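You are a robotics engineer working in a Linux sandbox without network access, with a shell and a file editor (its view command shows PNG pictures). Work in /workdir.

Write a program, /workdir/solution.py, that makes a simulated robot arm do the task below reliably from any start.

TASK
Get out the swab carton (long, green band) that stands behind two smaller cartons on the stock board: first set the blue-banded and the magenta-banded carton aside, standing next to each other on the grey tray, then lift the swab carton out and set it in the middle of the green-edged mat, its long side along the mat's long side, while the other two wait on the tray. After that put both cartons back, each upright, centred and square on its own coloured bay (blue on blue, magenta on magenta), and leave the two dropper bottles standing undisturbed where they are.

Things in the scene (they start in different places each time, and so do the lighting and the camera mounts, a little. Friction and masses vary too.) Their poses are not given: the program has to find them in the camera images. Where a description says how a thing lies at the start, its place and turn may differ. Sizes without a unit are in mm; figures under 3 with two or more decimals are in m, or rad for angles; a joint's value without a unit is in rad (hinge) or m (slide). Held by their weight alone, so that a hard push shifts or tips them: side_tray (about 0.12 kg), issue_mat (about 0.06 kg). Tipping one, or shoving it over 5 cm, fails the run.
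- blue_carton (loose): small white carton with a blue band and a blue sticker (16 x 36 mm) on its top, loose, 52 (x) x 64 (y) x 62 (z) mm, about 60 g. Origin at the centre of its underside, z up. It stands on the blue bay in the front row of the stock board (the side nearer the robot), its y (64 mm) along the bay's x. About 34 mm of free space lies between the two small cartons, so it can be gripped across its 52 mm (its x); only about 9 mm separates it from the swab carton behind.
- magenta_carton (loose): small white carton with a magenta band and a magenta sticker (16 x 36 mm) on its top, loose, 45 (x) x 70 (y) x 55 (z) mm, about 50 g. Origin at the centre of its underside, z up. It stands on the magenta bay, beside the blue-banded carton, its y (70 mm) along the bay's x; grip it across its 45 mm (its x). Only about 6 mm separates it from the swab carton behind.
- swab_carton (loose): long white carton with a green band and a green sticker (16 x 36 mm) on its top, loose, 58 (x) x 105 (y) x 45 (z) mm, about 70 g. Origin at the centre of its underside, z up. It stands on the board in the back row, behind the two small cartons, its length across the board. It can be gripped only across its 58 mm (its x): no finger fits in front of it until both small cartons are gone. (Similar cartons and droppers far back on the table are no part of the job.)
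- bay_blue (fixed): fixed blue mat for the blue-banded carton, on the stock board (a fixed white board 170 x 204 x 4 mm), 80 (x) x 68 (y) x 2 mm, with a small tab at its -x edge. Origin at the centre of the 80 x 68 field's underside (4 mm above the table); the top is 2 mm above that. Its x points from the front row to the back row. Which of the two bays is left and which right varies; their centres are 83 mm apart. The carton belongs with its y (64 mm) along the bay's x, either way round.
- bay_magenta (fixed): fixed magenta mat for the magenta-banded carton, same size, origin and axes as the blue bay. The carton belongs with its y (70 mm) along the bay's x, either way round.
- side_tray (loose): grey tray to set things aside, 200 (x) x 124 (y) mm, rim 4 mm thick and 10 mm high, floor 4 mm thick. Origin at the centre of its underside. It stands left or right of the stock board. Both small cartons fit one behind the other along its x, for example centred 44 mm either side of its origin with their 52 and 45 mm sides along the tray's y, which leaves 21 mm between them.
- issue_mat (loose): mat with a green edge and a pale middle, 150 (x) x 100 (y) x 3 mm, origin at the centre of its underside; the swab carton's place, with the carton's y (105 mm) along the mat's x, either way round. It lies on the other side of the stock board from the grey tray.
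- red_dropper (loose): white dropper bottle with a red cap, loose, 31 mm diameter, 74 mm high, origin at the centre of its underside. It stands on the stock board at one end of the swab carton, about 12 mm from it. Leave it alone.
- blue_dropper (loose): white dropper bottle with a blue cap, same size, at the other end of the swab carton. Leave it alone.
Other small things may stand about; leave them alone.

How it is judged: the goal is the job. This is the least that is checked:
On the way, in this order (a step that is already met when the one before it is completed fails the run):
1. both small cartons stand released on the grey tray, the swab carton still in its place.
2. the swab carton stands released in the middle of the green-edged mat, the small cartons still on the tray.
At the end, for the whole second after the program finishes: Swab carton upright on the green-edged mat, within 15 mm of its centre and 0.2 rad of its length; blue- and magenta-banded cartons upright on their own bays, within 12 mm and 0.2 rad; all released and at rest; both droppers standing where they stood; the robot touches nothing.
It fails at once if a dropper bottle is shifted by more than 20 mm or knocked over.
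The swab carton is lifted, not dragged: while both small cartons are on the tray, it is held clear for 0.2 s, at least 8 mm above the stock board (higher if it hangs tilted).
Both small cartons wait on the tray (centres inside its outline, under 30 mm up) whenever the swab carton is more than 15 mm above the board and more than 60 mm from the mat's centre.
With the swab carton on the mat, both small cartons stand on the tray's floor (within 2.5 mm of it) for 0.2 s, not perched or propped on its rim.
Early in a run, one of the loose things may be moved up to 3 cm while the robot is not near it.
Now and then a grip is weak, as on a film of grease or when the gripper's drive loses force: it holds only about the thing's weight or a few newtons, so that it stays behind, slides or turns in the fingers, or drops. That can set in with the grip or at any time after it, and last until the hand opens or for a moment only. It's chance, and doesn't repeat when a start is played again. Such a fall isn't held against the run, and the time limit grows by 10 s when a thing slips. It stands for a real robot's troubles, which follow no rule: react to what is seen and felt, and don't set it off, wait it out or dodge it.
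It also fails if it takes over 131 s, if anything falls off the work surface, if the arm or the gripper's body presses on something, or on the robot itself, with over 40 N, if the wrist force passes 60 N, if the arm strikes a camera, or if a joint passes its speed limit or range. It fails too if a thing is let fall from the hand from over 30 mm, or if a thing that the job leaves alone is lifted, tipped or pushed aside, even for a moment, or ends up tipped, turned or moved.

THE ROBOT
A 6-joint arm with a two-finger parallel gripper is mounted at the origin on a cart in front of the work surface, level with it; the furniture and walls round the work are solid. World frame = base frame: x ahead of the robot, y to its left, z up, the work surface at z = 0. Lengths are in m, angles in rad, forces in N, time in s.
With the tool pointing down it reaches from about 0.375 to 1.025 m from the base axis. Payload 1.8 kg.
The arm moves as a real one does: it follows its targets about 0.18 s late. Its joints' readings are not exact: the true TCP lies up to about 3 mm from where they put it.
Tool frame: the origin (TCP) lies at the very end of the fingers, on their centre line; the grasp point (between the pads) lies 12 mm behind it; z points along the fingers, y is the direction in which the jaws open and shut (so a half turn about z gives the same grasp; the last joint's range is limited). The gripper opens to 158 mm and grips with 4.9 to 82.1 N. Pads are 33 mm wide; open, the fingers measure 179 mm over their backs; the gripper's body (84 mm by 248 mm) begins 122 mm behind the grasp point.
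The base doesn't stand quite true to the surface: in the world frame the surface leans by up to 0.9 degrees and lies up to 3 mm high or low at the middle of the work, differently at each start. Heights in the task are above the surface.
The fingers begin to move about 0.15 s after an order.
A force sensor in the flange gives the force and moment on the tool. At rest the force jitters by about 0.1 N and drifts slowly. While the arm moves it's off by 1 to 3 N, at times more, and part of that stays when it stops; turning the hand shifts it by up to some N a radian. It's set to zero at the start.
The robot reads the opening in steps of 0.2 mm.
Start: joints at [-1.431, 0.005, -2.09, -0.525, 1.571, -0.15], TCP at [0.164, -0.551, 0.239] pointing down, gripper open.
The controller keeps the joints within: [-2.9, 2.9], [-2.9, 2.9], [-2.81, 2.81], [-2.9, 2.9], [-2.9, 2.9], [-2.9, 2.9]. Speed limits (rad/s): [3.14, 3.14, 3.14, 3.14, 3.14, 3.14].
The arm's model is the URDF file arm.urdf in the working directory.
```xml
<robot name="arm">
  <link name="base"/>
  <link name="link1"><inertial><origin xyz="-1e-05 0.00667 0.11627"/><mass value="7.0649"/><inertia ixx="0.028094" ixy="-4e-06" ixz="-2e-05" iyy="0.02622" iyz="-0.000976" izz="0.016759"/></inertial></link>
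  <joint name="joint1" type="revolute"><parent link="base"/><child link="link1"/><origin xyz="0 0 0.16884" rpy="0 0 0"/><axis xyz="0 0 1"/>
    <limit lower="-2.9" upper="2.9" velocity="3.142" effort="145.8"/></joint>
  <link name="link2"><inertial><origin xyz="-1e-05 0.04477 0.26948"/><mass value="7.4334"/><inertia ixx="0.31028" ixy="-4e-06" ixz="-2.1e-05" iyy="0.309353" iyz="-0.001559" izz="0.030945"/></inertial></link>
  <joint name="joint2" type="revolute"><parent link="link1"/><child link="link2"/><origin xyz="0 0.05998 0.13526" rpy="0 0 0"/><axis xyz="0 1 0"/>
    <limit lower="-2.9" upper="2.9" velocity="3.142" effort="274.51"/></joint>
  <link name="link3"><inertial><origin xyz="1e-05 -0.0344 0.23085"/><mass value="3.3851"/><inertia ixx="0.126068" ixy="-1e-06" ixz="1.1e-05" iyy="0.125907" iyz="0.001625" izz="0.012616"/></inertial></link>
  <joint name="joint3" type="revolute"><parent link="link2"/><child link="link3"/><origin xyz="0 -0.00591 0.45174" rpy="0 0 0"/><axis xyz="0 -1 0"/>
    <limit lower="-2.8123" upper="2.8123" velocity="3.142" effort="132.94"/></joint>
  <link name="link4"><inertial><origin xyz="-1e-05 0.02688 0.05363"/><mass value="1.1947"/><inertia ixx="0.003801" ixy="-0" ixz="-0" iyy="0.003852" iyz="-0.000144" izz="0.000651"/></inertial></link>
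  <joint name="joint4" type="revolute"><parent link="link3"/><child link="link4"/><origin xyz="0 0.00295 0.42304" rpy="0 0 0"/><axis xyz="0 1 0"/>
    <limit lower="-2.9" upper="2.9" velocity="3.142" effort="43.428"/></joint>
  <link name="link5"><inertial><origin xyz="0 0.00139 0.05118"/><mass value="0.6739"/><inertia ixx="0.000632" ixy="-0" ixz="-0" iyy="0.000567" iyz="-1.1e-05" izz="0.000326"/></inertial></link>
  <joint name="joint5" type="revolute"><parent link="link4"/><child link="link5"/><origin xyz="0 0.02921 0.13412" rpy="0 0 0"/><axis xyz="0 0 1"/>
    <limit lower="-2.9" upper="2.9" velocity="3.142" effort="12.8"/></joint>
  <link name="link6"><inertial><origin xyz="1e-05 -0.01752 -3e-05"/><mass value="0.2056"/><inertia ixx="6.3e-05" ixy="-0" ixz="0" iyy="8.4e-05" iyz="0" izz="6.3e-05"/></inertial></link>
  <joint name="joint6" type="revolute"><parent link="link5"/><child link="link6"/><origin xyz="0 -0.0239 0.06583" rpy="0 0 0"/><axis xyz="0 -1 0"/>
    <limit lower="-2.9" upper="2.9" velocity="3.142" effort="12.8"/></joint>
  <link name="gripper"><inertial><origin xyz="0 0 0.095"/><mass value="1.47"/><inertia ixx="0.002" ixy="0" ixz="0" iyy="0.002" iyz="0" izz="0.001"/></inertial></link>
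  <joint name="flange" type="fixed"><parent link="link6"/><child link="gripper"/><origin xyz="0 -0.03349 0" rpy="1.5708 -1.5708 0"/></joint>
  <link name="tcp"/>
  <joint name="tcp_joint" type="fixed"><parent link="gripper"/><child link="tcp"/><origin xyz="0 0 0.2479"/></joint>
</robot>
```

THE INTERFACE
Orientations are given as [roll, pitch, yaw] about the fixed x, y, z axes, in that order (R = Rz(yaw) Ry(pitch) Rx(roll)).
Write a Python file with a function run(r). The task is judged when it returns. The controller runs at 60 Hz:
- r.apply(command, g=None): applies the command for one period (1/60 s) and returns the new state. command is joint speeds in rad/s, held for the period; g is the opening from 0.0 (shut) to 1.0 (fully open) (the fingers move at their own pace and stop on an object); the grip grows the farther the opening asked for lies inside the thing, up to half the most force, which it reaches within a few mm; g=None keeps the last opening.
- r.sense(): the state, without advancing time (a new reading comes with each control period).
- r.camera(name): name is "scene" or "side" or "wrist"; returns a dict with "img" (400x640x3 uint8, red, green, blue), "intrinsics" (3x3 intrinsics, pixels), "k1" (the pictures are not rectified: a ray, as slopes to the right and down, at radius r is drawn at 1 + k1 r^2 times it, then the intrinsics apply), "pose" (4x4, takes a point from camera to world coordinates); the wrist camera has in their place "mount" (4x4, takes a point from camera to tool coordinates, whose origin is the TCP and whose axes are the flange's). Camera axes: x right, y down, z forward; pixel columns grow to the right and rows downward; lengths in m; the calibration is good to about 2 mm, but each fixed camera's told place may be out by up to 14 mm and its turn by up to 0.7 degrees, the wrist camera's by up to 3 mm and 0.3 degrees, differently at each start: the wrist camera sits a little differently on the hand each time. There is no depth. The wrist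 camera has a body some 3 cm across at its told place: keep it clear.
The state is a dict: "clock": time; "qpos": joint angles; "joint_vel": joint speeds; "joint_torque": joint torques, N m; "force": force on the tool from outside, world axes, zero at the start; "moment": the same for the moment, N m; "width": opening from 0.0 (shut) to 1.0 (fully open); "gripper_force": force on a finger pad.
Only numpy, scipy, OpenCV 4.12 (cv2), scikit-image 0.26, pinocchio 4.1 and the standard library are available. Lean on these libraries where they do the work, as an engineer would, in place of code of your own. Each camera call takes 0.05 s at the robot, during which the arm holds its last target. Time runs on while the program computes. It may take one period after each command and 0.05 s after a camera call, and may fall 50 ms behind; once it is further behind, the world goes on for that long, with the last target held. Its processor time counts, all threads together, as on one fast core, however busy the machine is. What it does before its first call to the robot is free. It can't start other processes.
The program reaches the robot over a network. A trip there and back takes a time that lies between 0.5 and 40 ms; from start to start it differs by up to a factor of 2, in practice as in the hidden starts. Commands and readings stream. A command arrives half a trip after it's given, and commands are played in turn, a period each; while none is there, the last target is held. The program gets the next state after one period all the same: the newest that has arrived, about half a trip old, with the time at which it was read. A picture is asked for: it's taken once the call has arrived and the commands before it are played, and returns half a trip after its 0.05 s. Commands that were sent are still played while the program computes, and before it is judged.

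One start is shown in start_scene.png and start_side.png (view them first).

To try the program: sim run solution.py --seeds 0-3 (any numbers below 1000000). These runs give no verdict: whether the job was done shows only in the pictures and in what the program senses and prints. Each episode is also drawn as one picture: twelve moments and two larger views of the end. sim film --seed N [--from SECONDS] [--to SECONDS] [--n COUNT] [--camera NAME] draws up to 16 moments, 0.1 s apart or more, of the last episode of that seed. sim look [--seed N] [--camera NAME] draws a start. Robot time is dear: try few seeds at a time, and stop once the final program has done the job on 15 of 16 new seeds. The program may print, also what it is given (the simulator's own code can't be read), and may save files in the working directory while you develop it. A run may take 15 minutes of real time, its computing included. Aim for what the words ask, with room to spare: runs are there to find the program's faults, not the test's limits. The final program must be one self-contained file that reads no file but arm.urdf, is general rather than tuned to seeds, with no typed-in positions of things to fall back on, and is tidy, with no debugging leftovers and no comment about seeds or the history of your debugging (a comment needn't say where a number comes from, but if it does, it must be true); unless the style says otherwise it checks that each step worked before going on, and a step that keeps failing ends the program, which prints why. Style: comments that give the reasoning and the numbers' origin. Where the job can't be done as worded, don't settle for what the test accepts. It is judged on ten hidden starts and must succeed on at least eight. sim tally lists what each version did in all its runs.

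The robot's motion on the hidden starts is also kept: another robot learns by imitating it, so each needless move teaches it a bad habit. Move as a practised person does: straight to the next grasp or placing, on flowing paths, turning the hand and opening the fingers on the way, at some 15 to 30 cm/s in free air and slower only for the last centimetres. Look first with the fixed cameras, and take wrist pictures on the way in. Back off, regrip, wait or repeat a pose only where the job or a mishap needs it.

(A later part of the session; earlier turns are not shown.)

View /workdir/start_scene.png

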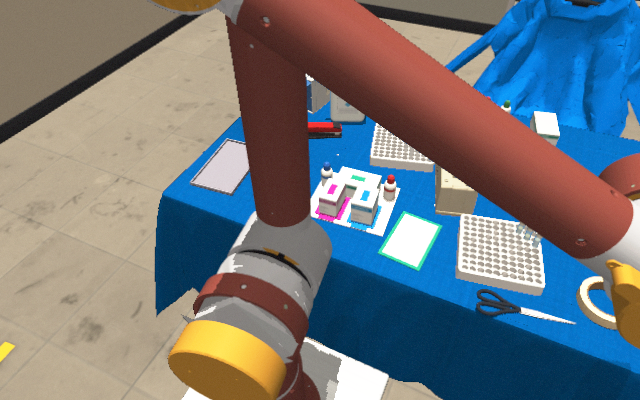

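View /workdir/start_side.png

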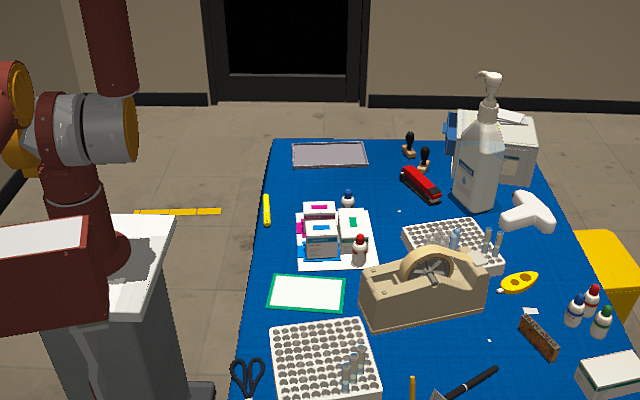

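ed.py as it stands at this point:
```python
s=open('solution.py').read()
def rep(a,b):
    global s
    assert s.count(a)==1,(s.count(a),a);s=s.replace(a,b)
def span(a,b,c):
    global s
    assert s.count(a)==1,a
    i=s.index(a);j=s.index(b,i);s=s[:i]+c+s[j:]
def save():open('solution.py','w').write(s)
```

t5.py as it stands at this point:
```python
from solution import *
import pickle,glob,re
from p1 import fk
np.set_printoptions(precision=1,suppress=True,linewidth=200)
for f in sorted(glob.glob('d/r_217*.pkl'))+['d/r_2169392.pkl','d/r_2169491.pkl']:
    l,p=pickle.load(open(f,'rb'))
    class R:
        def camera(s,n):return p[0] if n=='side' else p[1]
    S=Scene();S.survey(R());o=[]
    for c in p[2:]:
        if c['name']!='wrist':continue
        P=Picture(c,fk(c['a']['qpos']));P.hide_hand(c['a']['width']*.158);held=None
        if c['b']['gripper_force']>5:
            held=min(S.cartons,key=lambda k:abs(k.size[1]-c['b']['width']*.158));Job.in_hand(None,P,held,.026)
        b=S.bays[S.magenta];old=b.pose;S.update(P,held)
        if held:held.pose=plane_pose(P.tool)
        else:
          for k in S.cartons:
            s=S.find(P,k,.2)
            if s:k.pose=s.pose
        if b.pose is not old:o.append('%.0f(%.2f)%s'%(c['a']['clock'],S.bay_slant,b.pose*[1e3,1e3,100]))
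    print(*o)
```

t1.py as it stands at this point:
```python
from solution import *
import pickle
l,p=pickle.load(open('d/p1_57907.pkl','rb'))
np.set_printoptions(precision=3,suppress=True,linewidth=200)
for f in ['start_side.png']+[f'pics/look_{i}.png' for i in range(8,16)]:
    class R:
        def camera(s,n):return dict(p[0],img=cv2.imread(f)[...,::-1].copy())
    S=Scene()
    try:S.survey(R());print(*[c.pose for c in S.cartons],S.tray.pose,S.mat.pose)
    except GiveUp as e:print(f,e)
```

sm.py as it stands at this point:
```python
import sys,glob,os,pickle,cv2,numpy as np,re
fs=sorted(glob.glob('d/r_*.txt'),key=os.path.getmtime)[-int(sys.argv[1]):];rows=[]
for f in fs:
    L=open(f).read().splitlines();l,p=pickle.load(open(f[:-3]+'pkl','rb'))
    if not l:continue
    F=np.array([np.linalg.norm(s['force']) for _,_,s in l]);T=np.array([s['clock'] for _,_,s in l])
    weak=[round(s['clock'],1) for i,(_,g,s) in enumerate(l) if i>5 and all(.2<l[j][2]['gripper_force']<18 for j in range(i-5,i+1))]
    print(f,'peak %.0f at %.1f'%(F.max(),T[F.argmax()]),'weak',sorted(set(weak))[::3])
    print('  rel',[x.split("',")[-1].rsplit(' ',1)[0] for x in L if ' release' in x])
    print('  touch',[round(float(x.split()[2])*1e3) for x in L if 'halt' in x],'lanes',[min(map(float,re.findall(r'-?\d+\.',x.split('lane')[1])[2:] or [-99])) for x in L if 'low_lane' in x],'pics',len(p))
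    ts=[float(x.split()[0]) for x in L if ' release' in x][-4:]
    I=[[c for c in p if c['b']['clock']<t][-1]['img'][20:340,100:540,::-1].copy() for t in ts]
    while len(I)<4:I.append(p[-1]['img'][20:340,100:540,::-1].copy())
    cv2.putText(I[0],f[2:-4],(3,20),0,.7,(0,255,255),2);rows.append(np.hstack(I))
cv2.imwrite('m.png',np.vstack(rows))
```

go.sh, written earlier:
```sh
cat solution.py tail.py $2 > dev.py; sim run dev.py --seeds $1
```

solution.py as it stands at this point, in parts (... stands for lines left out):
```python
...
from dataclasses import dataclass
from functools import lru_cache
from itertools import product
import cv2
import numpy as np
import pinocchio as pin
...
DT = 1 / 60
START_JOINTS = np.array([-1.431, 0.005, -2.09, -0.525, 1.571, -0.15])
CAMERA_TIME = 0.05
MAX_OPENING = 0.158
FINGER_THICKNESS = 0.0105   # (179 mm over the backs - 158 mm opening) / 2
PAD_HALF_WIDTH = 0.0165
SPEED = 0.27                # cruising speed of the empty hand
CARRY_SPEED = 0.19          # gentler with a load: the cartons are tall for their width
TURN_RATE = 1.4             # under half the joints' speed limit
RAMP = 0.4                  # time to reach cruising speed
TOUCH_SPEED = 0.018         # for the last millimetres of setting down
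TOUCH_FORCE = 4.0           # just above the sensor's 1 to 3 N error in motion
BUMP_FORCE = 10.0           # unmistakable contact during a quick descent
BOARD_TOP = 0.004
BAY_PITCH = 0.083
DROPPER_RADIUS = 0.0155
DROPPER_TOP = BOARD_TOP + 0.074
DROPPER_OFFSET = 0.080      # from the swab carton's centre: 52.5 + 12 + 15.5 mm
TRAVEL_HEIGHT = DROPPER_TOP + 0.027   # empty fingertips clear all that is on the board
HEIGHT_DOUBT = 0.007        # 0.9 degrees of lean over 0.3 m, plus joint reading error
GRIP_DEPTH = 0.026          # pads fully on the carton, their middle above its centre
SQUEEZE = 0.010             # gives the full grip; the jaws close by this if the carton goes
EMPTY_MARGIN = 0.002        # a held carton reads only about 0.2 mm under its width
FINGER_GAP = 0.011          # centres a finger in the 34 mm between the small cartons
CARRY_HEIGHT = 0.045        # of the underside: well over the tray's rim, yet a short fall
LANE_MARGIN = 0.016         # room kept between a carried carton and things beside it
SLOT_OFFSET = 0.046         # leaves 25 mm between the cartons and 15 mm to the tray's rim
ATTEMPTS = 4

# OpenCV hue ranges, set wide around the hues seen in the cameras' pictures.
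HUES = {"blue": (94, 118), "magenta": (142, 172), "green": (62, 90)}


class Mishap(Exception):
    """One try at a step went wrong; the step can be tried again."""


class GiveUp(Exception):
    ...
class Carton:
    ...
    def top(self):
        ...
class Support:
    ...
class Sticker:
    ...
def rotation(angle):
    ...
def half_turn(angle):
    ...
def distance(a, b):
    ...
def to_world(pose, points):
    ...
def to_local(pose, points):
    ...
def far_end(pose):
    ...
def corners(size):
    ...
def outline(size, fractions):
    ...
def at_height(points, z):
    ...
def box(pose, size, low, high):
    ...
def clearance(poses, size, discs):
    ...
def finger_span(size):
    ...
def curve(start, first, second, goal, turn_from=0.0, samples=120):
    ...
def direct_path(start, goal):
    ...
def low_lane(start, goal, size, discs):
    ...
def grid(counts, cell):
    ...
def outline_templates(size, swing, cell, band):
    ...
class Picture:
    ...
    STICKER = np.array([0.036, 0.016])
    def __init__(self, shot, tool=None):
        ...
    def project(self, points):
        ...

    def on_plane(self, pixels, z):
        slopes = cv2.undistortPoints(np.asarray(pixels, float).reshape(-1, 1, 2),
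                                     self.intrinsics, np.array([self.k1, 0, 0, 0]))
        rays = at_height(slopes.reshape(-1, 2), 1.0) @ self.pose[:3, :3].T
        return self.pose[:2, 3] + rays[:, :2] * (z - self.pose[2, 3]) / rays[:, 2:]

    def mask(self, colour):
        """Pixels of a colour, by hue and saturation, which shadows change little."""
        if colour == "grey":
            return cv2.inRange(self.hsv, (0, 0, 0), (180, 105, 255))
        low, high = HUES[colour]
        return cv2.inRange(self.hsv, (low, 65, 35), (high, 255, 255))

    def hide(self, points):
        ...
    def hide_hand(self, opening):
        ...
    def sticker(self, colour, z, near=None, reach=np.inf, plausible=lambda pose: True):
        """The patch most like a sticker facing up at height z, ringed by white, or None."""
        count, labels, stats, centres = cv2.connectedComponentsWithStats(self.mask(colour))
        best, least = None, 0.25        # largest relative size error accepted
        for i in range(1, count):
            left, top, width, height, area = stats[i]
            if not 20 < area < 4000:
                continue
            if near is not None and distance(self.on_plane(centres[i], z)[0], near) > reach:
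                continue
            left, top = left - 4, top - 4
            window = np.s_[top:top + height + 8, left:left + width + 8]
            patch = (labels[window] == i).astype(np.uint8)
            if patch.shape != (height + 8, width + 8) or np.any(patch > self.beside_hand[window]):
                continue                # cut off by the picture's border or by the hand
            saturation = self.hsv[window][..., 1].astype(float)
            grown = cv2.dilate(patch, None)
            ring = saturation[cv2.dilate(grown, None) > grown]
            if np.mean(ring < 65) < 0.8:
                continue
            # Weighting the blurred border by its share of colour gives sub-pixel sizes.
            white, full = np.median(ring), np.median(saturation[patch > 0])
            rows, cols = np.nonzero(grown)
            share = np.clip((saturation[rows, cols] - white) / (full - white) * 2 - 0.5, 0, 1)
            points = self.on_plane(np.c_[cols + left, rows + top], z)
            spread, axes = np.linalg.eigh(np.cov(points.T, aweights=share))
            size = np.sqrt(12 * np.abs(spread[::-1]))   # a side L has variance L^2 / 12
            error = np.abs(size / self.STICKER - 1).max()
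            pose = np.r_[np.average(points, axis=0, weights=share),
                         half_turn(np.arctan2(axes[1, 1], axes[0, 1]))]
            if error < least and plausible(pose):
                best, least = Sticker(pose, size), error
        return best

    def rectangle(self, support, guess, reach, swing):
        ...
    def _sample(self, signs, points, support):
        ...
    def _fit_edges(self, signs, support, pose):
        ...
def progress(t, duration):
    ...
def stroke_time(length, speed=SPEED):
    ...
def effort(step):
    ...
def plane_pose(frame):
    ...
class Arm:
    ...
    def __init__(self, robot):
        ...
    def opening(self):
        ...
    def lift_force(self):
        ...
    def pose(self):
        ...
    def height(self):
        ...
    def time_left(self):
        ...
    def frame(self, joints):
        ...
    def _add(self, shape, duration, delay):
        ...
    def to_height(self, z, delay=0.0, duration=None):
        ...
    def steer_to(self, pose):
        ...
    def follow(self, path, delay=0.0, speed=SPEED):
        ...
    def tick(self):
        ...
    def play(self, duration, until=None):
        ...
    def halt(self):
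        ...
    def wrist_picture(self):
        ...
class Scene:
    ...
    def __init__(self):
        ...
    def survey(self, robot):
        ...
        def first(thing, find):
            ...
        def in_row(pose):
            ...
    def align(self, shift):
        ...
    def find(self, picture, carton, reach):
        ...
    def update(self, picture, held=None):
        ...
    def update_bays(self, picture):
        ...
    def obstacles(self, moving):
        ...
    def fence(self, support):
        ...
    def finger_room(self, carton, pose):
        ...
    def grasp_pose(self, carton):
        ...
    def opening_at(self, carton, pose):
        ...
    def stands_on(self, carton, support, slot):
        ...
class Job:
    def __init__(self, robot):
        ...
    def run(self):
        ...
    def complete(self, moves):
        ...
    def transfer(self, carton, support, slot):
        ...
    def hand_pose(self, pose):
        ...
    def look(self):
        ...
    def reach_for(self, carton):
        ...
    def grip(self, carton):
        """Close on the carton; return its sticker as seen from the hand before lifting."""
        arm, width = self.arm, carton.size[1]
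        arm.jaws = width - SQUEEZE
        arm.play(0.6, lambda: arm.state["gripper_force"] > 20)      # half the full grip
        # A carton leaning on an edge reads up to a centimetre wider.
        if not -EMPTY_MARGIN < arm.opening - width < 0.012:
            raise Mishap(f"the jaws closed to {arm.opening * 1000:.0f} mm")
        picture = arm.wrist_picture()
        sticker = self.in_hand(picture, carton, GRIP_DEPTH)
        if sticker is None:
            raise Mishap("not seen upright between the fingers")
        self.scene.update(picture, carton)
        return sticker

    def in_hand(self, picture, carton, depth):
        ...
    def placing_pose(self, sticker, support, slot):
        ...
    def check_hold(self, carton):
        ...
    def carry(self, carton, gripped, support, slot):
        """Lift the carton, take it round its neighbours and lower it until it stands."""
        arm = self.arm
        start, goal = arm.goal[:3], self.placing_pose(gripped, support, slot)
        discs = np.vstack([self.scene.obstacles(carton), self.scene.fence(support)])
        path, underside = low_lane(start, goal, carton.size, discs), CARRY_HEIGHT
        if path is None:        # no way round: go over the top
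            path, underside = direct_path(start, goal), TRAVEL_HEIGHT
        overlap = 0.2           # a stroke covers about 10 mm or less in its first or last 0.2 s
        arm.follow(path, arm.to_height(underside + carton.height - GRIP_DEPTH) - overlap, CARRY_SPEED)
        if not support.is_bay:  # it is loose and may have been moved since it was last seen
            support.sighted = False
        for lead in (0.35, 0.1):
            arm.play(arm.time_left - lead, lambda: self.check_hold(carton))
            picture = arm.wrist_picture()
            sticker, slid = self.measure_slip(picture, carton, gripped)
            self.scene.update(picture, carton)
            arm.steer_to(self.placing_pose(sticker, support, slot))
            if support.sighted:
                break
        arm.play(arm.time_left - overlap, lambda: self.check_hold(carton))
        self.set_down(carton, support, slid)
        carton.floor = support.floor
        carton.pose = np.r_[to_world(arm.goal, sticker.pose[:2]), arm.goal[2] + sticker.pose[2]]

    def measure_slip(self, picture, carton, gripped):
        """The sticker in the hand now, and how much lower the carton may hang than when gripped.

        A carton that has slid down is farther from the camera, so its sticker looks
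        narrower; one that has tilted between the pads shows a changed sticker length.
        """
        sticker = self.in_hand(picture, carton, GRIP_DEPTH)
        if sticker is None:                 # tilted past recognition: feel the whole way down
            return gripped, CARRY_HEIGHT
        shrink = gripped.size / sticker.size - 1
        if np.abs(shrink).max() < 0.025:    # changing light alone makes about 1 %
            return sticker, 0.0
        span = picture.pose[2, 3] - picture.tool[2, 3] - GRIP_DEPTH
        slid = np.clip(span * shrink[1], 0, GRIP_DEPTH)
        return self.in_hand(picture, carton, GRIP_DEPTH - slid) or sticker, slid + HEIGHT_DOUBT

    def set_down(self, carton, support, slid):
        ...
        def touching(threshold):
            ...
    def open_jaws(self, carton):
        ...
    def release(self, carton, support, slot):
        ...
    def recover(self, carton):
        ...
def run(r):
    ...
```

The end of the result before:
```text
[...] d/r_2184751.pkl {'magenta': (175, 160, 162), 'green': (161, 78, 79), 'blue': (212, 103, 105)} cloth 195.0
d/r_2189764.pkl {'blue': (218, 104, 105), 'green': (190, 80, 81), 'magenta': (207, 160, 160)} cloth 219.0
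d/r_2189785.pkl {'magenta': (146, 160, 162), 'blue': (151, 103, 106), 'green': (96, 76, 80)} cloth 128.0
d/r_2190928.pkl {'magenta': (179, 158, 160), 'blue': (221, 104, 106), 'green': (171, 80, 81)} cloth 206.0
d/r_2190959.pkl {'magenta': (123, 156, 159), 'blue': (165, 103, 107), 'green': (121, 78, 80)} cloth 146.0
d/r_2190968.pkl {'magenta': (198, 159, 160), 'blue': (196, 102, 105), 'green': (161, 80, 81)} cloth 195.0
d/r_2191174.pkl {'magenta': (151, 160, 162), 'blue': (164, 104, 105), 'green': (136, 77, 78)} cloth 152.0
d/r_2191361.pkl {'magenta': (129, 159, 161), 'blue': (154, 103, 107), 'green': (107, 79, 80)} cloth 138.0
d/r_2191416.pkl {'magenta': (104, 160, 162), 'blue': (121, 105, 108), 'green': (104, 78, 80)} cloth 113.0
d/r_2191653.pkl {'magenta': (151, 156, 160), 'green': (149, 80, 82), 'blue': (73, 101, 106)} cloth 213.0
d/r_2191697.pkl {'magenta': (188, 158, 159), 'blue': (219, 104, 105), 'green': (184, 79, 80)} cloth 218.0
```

```bash
cd /workdir; python3 - <<'E'
from ed import *
rep("    def mask(self, colour):","    def mask(self, colour, least_saturation=65):")
rep("(180, 105, 255)","(180, 85, 255)");rep("(low, 65, 35)","(low, least_saturation, 35)")
rep('"blue": (94, 118)','"blue": (90, 118)');rep('"green": (62, 90)','"green": (62, 89)')
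rep('''        count, labels, stats, centres = cv2.connectedComponentsWithStats(self.mask(colour))
''','''        # The second, lower saturation threshold is for a sticker bleached by glare.
        return (self._sticker(colour, z, near, reach, plausible, 65)
                or self._sticker(colour, z, near, reach, plausible, 38))

    def _sticker(self, colour, z, near, reach, plausible, threshold):
        count, labels, stats, centres = cv2.connectedComponentsWithStats(self.mask(colour, threshold))
''')
rep("ring < 65","ring < threshold")
rep("covers about 10 mm or less in","covers only about a centimetre in")
rep("makes about 1 %","makes up to about 2 %")
rep("# half the full grip","# half of the 41 N to come")
rep("# gives the full grip; the","# gives a 41 N grip; the")
rep("# centres a finger in","# about centres a finger in")
rep("# a held carton reads only about 0.2 mm under its width","# a held carton reads only some tenths of a mm under its width")
save()
E
sed -i "s/^for f in .*/for f in sorted(glob.glob('d\/r_219*.pkl'))+['d\/r_2189785.pkl','d\/r_2174711.pkl']:/" t5.py; python3 t5.py | cut -c1-150; python3 t1.py | cut -c60-; sed -n '1,/^class Scene/p' solution.py | grep -n '#'; sh go.sh 200-207 | grep -v drawn; python3 sm.py 8
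```

View /workdir/m.png

```text
6(0.15)[512.6 137.5   4.7] 13(0.14)[511.9 138.5   4.6] 17(0.12)[514.  135.3   6.1] 34(0.12)[511.3 137.2   5.1]
7(0.24)[480.8 214.  329.2] 14(0.22)[479.8 216.1 329.3]
27(0.23)[509.9 185.2  -7. ] 30(0.12)[512.4 187.3  -6.5] 31(0.12)[512.7 188.5  -6.9]
13(0.15)[521.2 140.4 296.5] 34(0.12)[521.2 144.6 296.5]
20(0.22)[505.8 183.4 299.7] 28(0.12)[507.9 184.9 299.8]
12(0.12)[498.8 143.7 311.1] 32(0.12)[498.8 143.5 311.3]
7(0.23)[491.1 179.1 -16. ] 14(0.19)[492.6 179.8 -14.7] 17(0.12)[491.8 181.4 -15.1] 19(0.12)[491.7 182.4 -15.3]
16(0.16)[497.1 167.3  11. ] 37(0.12)[495.9 166.7  10.6]
20(0.19)[495.7 254.2  10.7] 27(0.17)[493.4 252.7  11.3] 28(0.16)[493.2 252.7  11.3]
6(0.19)[535.4 231.5 -17.9] 12(0.15)[535.3 232.1 -18.4] 16(0.12)[535.8 230.8 -18. ] 17(0.12)[535.6 231.1 -17.9] 32(0.12)[534.6 232.3 -17.9]
1.541] [0.556 0.499 0.022] [ 0.493 -0.063 -0.139]
26] [0.526 0.498 3.101] [ 0.48  -0.056  3.012]
1.398] [0.504 0.401 0.159] [ 0.482 -0.016 -0.025]
1.491] [0.515 0.415 3.236] [ 0.481 -0.086  3.085]
1.423] [0.499 0.46  0.119] [ 0.457 -0.055  0.036]
22] [ 0.527  0.478 -0.065] [ 0.485 -0.04   0.03 ]
1.529] [0.517 0.456 2.986] [ 0.476 -0.105  3.214]
1.454] [0.538 0.461 0.106] [ 0.462 -0.052 -0.118]
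91] [0.478 0.493 3.085] [ 0.476 -0.029  3.281]
17:cv2.setNumThreads(1)        # processor time is charged for all threads together
23:FINGER_THICKNESS = 0.0105   # (179 mm over the backs - 158 mm opening) / 2
26:SPEED = 0.27                # cruising speed of the empty hand
27:CARRY_SPEED = 0.19          # gentler with a load: the cartons are tall for their width
28:TURN_RATE = 1.4             # under half the joints' speed limit
29:RAMP = 0.4                  # time to reach cruising speed
30:TOUCH_SPEED = 0.018         # for the last millimetres of setting down
31:TOUCH_FORCE = 4.0           # just above the sensor's 1 to 3 N error in motion
32:BUMP_FORCE = 10.0           # unmistakable contact during a quick descent
38:DROPPER_OFFSET = 0.080      # from the swab carton's centre: 52.5 + 12 + 15.5 mm
39:TRAVEL_HEIGHT = DROPPER_TOP + 0.027   # empty fingertips clear all that is on the board
40:HEIGHT_DOUBT = 0.007        # 0.9 degrees of lean over 0.3 m, plus joint reading error
41:GRIP_DEPTH = 0.026          # pads fully on the carton, their middle above its centre
42:SQUEEZE = 0.010             # gives a 41 N grip; the jaws close by this if the carton goes
43:EMPTY_MARGIN = 0.002        # a held carton reads only some tenths of a mm under its width
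44:FINGER_GAP = 0.011          # about centres a finger in the 34 mm between the small cartons
45:CARRY_HEIGHT = 0.045        # of the underside: well over the tray's rim, yet a short fall
46:LANE_MARGIN = 0.016         # room kept between a carried carton and things beside it
47:SLOT_OFFSET = 0.046         # leaves 25 mm between the cartons and 15 mm to the tray's rim
50:# OpenCV hue ranges, set wide around the hues seen in the cameras' pictures.
66:    size: tuple             # length, gripped width
68:    floor: float            # height of what it stands on
83:    edge_heights: tuple     # of the edges that can form its outline in a picture
86:    sighted: bool = False   # whether a wrist picture vouches for the pose
92:    size: np.ndarray        # length and width as they appear at the assumed height
95:# ---------------------------------------------------------------- plane geometry
166:        s = s * s * (2 - s)     # sets in gently, since the hand is already under way
180:    # Leave along the chord, or in steps of 22.5 degrees from the carton's own axes,
181:    # which includes drawing it squarely out of a gap.
191:    # The ends are as tight as they are; ask for 1 mm more room per 12 mm away from them.
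194:    best = np.argmin(run[:, -1] + 25 * lack)    # 1 mm of room is worth 25 mm of detour
198:# ---------------------------------------------------------------- vision
236:        # The radius is capped outside the picture, where the lens formula would fold back.
267:        # The second, lower saturation threshold is for a sticker bleached by glare.
273:        best, least = None, 0.25        # largest relative size error accepted
284:                continue                # cut off by the picture's border or by the hand
290:            # Weighting the blurred border by its share of colour gives sub-pixel sizes.
296:            size = np.sqrt(12 * np.abs(spread[::-1]))   # a side L has variance L^2 / 12
307:        cell, band = 0.003, 0.006       # the band fits within the mat's green edge
309:            # Pose error makes sizes come out a few per cent off, which calls for a wider
310:            # band, and so for the mat as a filled shape.
351:            # Part of a long side and part of an end fix the pose both ways. A bay must show
352:            # both ends, or the edge of its tab could pass for one.
362:# ---------------------------------------------------------------- motion
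398:        # The arm still sways by about 0.01 rad at the start, so the stated start joints
399:        # tell the controller's target better than the first reading does.
404:        self.goal = self.target.copy()      # where the strokes under way will end
461:        for _ in range(2):      # Newton steps; the last period's solution is millimetres away
499:# ---------------------------------------------------------------- what is where
seed 200: ran (37.08 s, 0.53 s of it while the program computed)
  peaks (forces smoothed over 0.04 s; joint_speed as a share of its limit): {'wrist_N': 10.78, 'joint_speed': 0.46}
  printed:
    10.4 s, magenta carton: slipped out of the fingers
    Done: the swab carton is on the mat and both small cartons are on their bays.
    d/r_2195340
seed 201: ran (38.62 s, 0.42 s of it while the program computed)
  peaks (forces smoothed over 0.04 s; joint_speed as a share of its limit): {'wrist_N': 12.66, 'joint_speed': 0.43}
  printed:
    Done: the swab carton is on the mat and both small cartons are on their bays.
    d/r_2195150
seed 202: ran (37.24 s, 0.47 s of it while the program computed)
  peaks (forces smoothed over 0.04 s; joint_speed as a share of its limit): {'wrist_N': 15.08, 'joint_speed': 0.43}
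  printed:
    Done: the swab carton is on the mat and both small cartons are on their bays.
    d/r_2195113
seed 203: ran (39.13 s, 0.58 s of it while the program computed)
  peaks (forces smoothed over 0.04 s; joint_speed as a share of its limit): {'wrist_N': 18.3, 'joint_speed': 0.31}
  printed:
    5.3 s, magenta carton: slipped out of the fingers
    Done: the swab carton is on the mat and both small cartons are on their bays.
    d/r_2195341
seed 204: ran (39.06 s, 0.52 s of it while the program computed)
  peaks (forces smoothed over 0.04 s; joint_speed as a share of its limit): {'wrist_N': 11.42, 'joint_speed': 0.42}
  printed:
    Done: the swab carton is on the mat and both small cartons are on their bays.
    d/r_2195509
seed 205: ran (35.43 s, 0.4 s of it while the program computed)
  peaks (forces smoothed over 0.04 s; joint_speed as a share of its limit): {'wrist_N': 16.46, 'joint_speed': 0.3}
  printed:
    Done: the swab carton is on the mat and both small cartons are on their bays.
    d/r_2195642
seed 206: ran (37.07 s, 0.44 s of it while the program computed)
  peaks (forces smoothed over 0.04 s; joint_speed as a share of its limit): {'wrist_N': 10.67, 'joint_speed': 0.41}
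  printed:
    Done: the swab carton is on the mat and both small cartons are on their bays.
    d/r_2195861
seed 207: ran (39.73 s, 0.54 s of it while the program computed)
  peaks (forces smoothed over 0.04 s; joint_speed as a share of its limit): {'wrist_N': 10.24, 'joint_speed': 0.43}
  printed:
    5.7 s, magenta carton: slipped out of the fingers
    Done: the swab carton is on the mat and both small cartons are on their bays.
    d/r_2195895
8 run
d/r_2195113.txt peak 24 at 35.0 weak []
  rel [' ([45.4, -0.9]), -0.002)', ' ([-46.7,  -1.4]), 0.011)', ' ([0.5, 1. ]), -0.017)', ' ([2. , 0.1]), -0.006)', ' ([1.3, 0.5]), 0.002)']
  touch [35, 42, 23, 42, 36] lanes [13.0, 16.0, 26.0, 34.0, 20.0] pics 23
d/r_2195150.txt peak 16 at 22.3 weak []
  rel [' ([-45.7,   1.1]), -0.007)', ' ([46.2,  0.8]), -0.005)', ' ([-0.8, -2.3]), -0.004)', ' ([-2. ,  0.3]), -0.0)', ' ([-2.1,  0.2]), -0.003)']
  touch [43, 37, 20, 33, 41] lanes [18.0, 18.0, 24.0, 23.0, 23.0] pics 23
d/r_2195340.txt peak 20 at 29.3 weak [10.1, 10.4]
  rel [' ([-46.8,  -1.7]), -0.0)', ' ([46. , -0.8]), 0.002)', ' ([-0.7,  1.4]), 0.012)', ' ([-1.2, -0.2]), -0.003)', ' ([-1.6, -0.4]), -0.005)']
  touch [48, 62, 31, 23, 36, 42] lanes [19.0, 14.0, 18.0, 26.0, 29.0, 16.0] pics 26
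d/r_2195341.txt peak 20 at 16.5 weak [5.0]
  rel [' ([-46.2,   0.6]), 0.003)', ' ([46. ,  0.8]), -0.006)', ' ([-0.9,  0.4]), -0.006)', ' ([0.5, 1.8]), 0.012)', ' ([-1.6, -0.1]), -0.003)']
  touch [64, 33, 42, 21, 41, 35] lanes [16.0, 18.0, 26.0, 13.0, 20.0, 19.0] pics 26
d/r_2195509.txt peak 14 at 22.2 weak []
  rel [' ([45.4,  0.2]), -0.005)', ' ([-47.6,   0.2]), -0.005)', ' ([0.1, 0.6]), -0.011)', ' ([ 2.1, -0.3]), -0.003)', ' ([2. , 0.1]), -0.002)']
  touch [36, 43, 22, 41, 34] lanes [23.0, 25.0, 18.0, 32.0, 20.0] pics 23
d/r_2195642.txt peak 20 at 13.5 weak []
  rel [' ([-46.3,   0.7]), 0.005)', ' ([46.1,  0.5]), -0.006)', ' ([ 0. , -0.2]), -0.004)', ' ([-0.6, -0.7]), 0.005)', ' ([-1.1, -0.2]), -0.002)']
  touch [34, 40, 23, 44, 36] lanes [14.0, 18.0, 13.0, 20.0, 18.0] pics 23
d/r_2195861.txt peak 12 at 34.9 weak []
  rel [' ([45.6,  0.7]), 0.01)', ' ([-46.6,  -0.8]), 0.019)', ' ([0.6, 0.1]), -0.001)', ' ([0.8, 0.3]), 0.006)', ' ([1.1, 0.6]), 0.009)']
  touch [34, 40, 23, 44, 36] lanes [31.0, 25.0, 21.0, 19.0, 22.0] pics 23
d/r_2195895.txt peak 13 at 31.6 weak [5.4, 5.7]
  rel [' ([47.3,  0.9]), -0.007)', ' ([-46.3,   1. ]), -0.002)', ' ([ 0.4, -0.3]), -0.007)', ' ([1.7, 0. ]), -0.003)', ' ([1.5, 0.1]), -0.0)']
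  touch [64, 32, 42, 25, 42, 42] lanes [13.0, 17.0, 23.0, 21.0, 20.0, 17.0] pics 26
```

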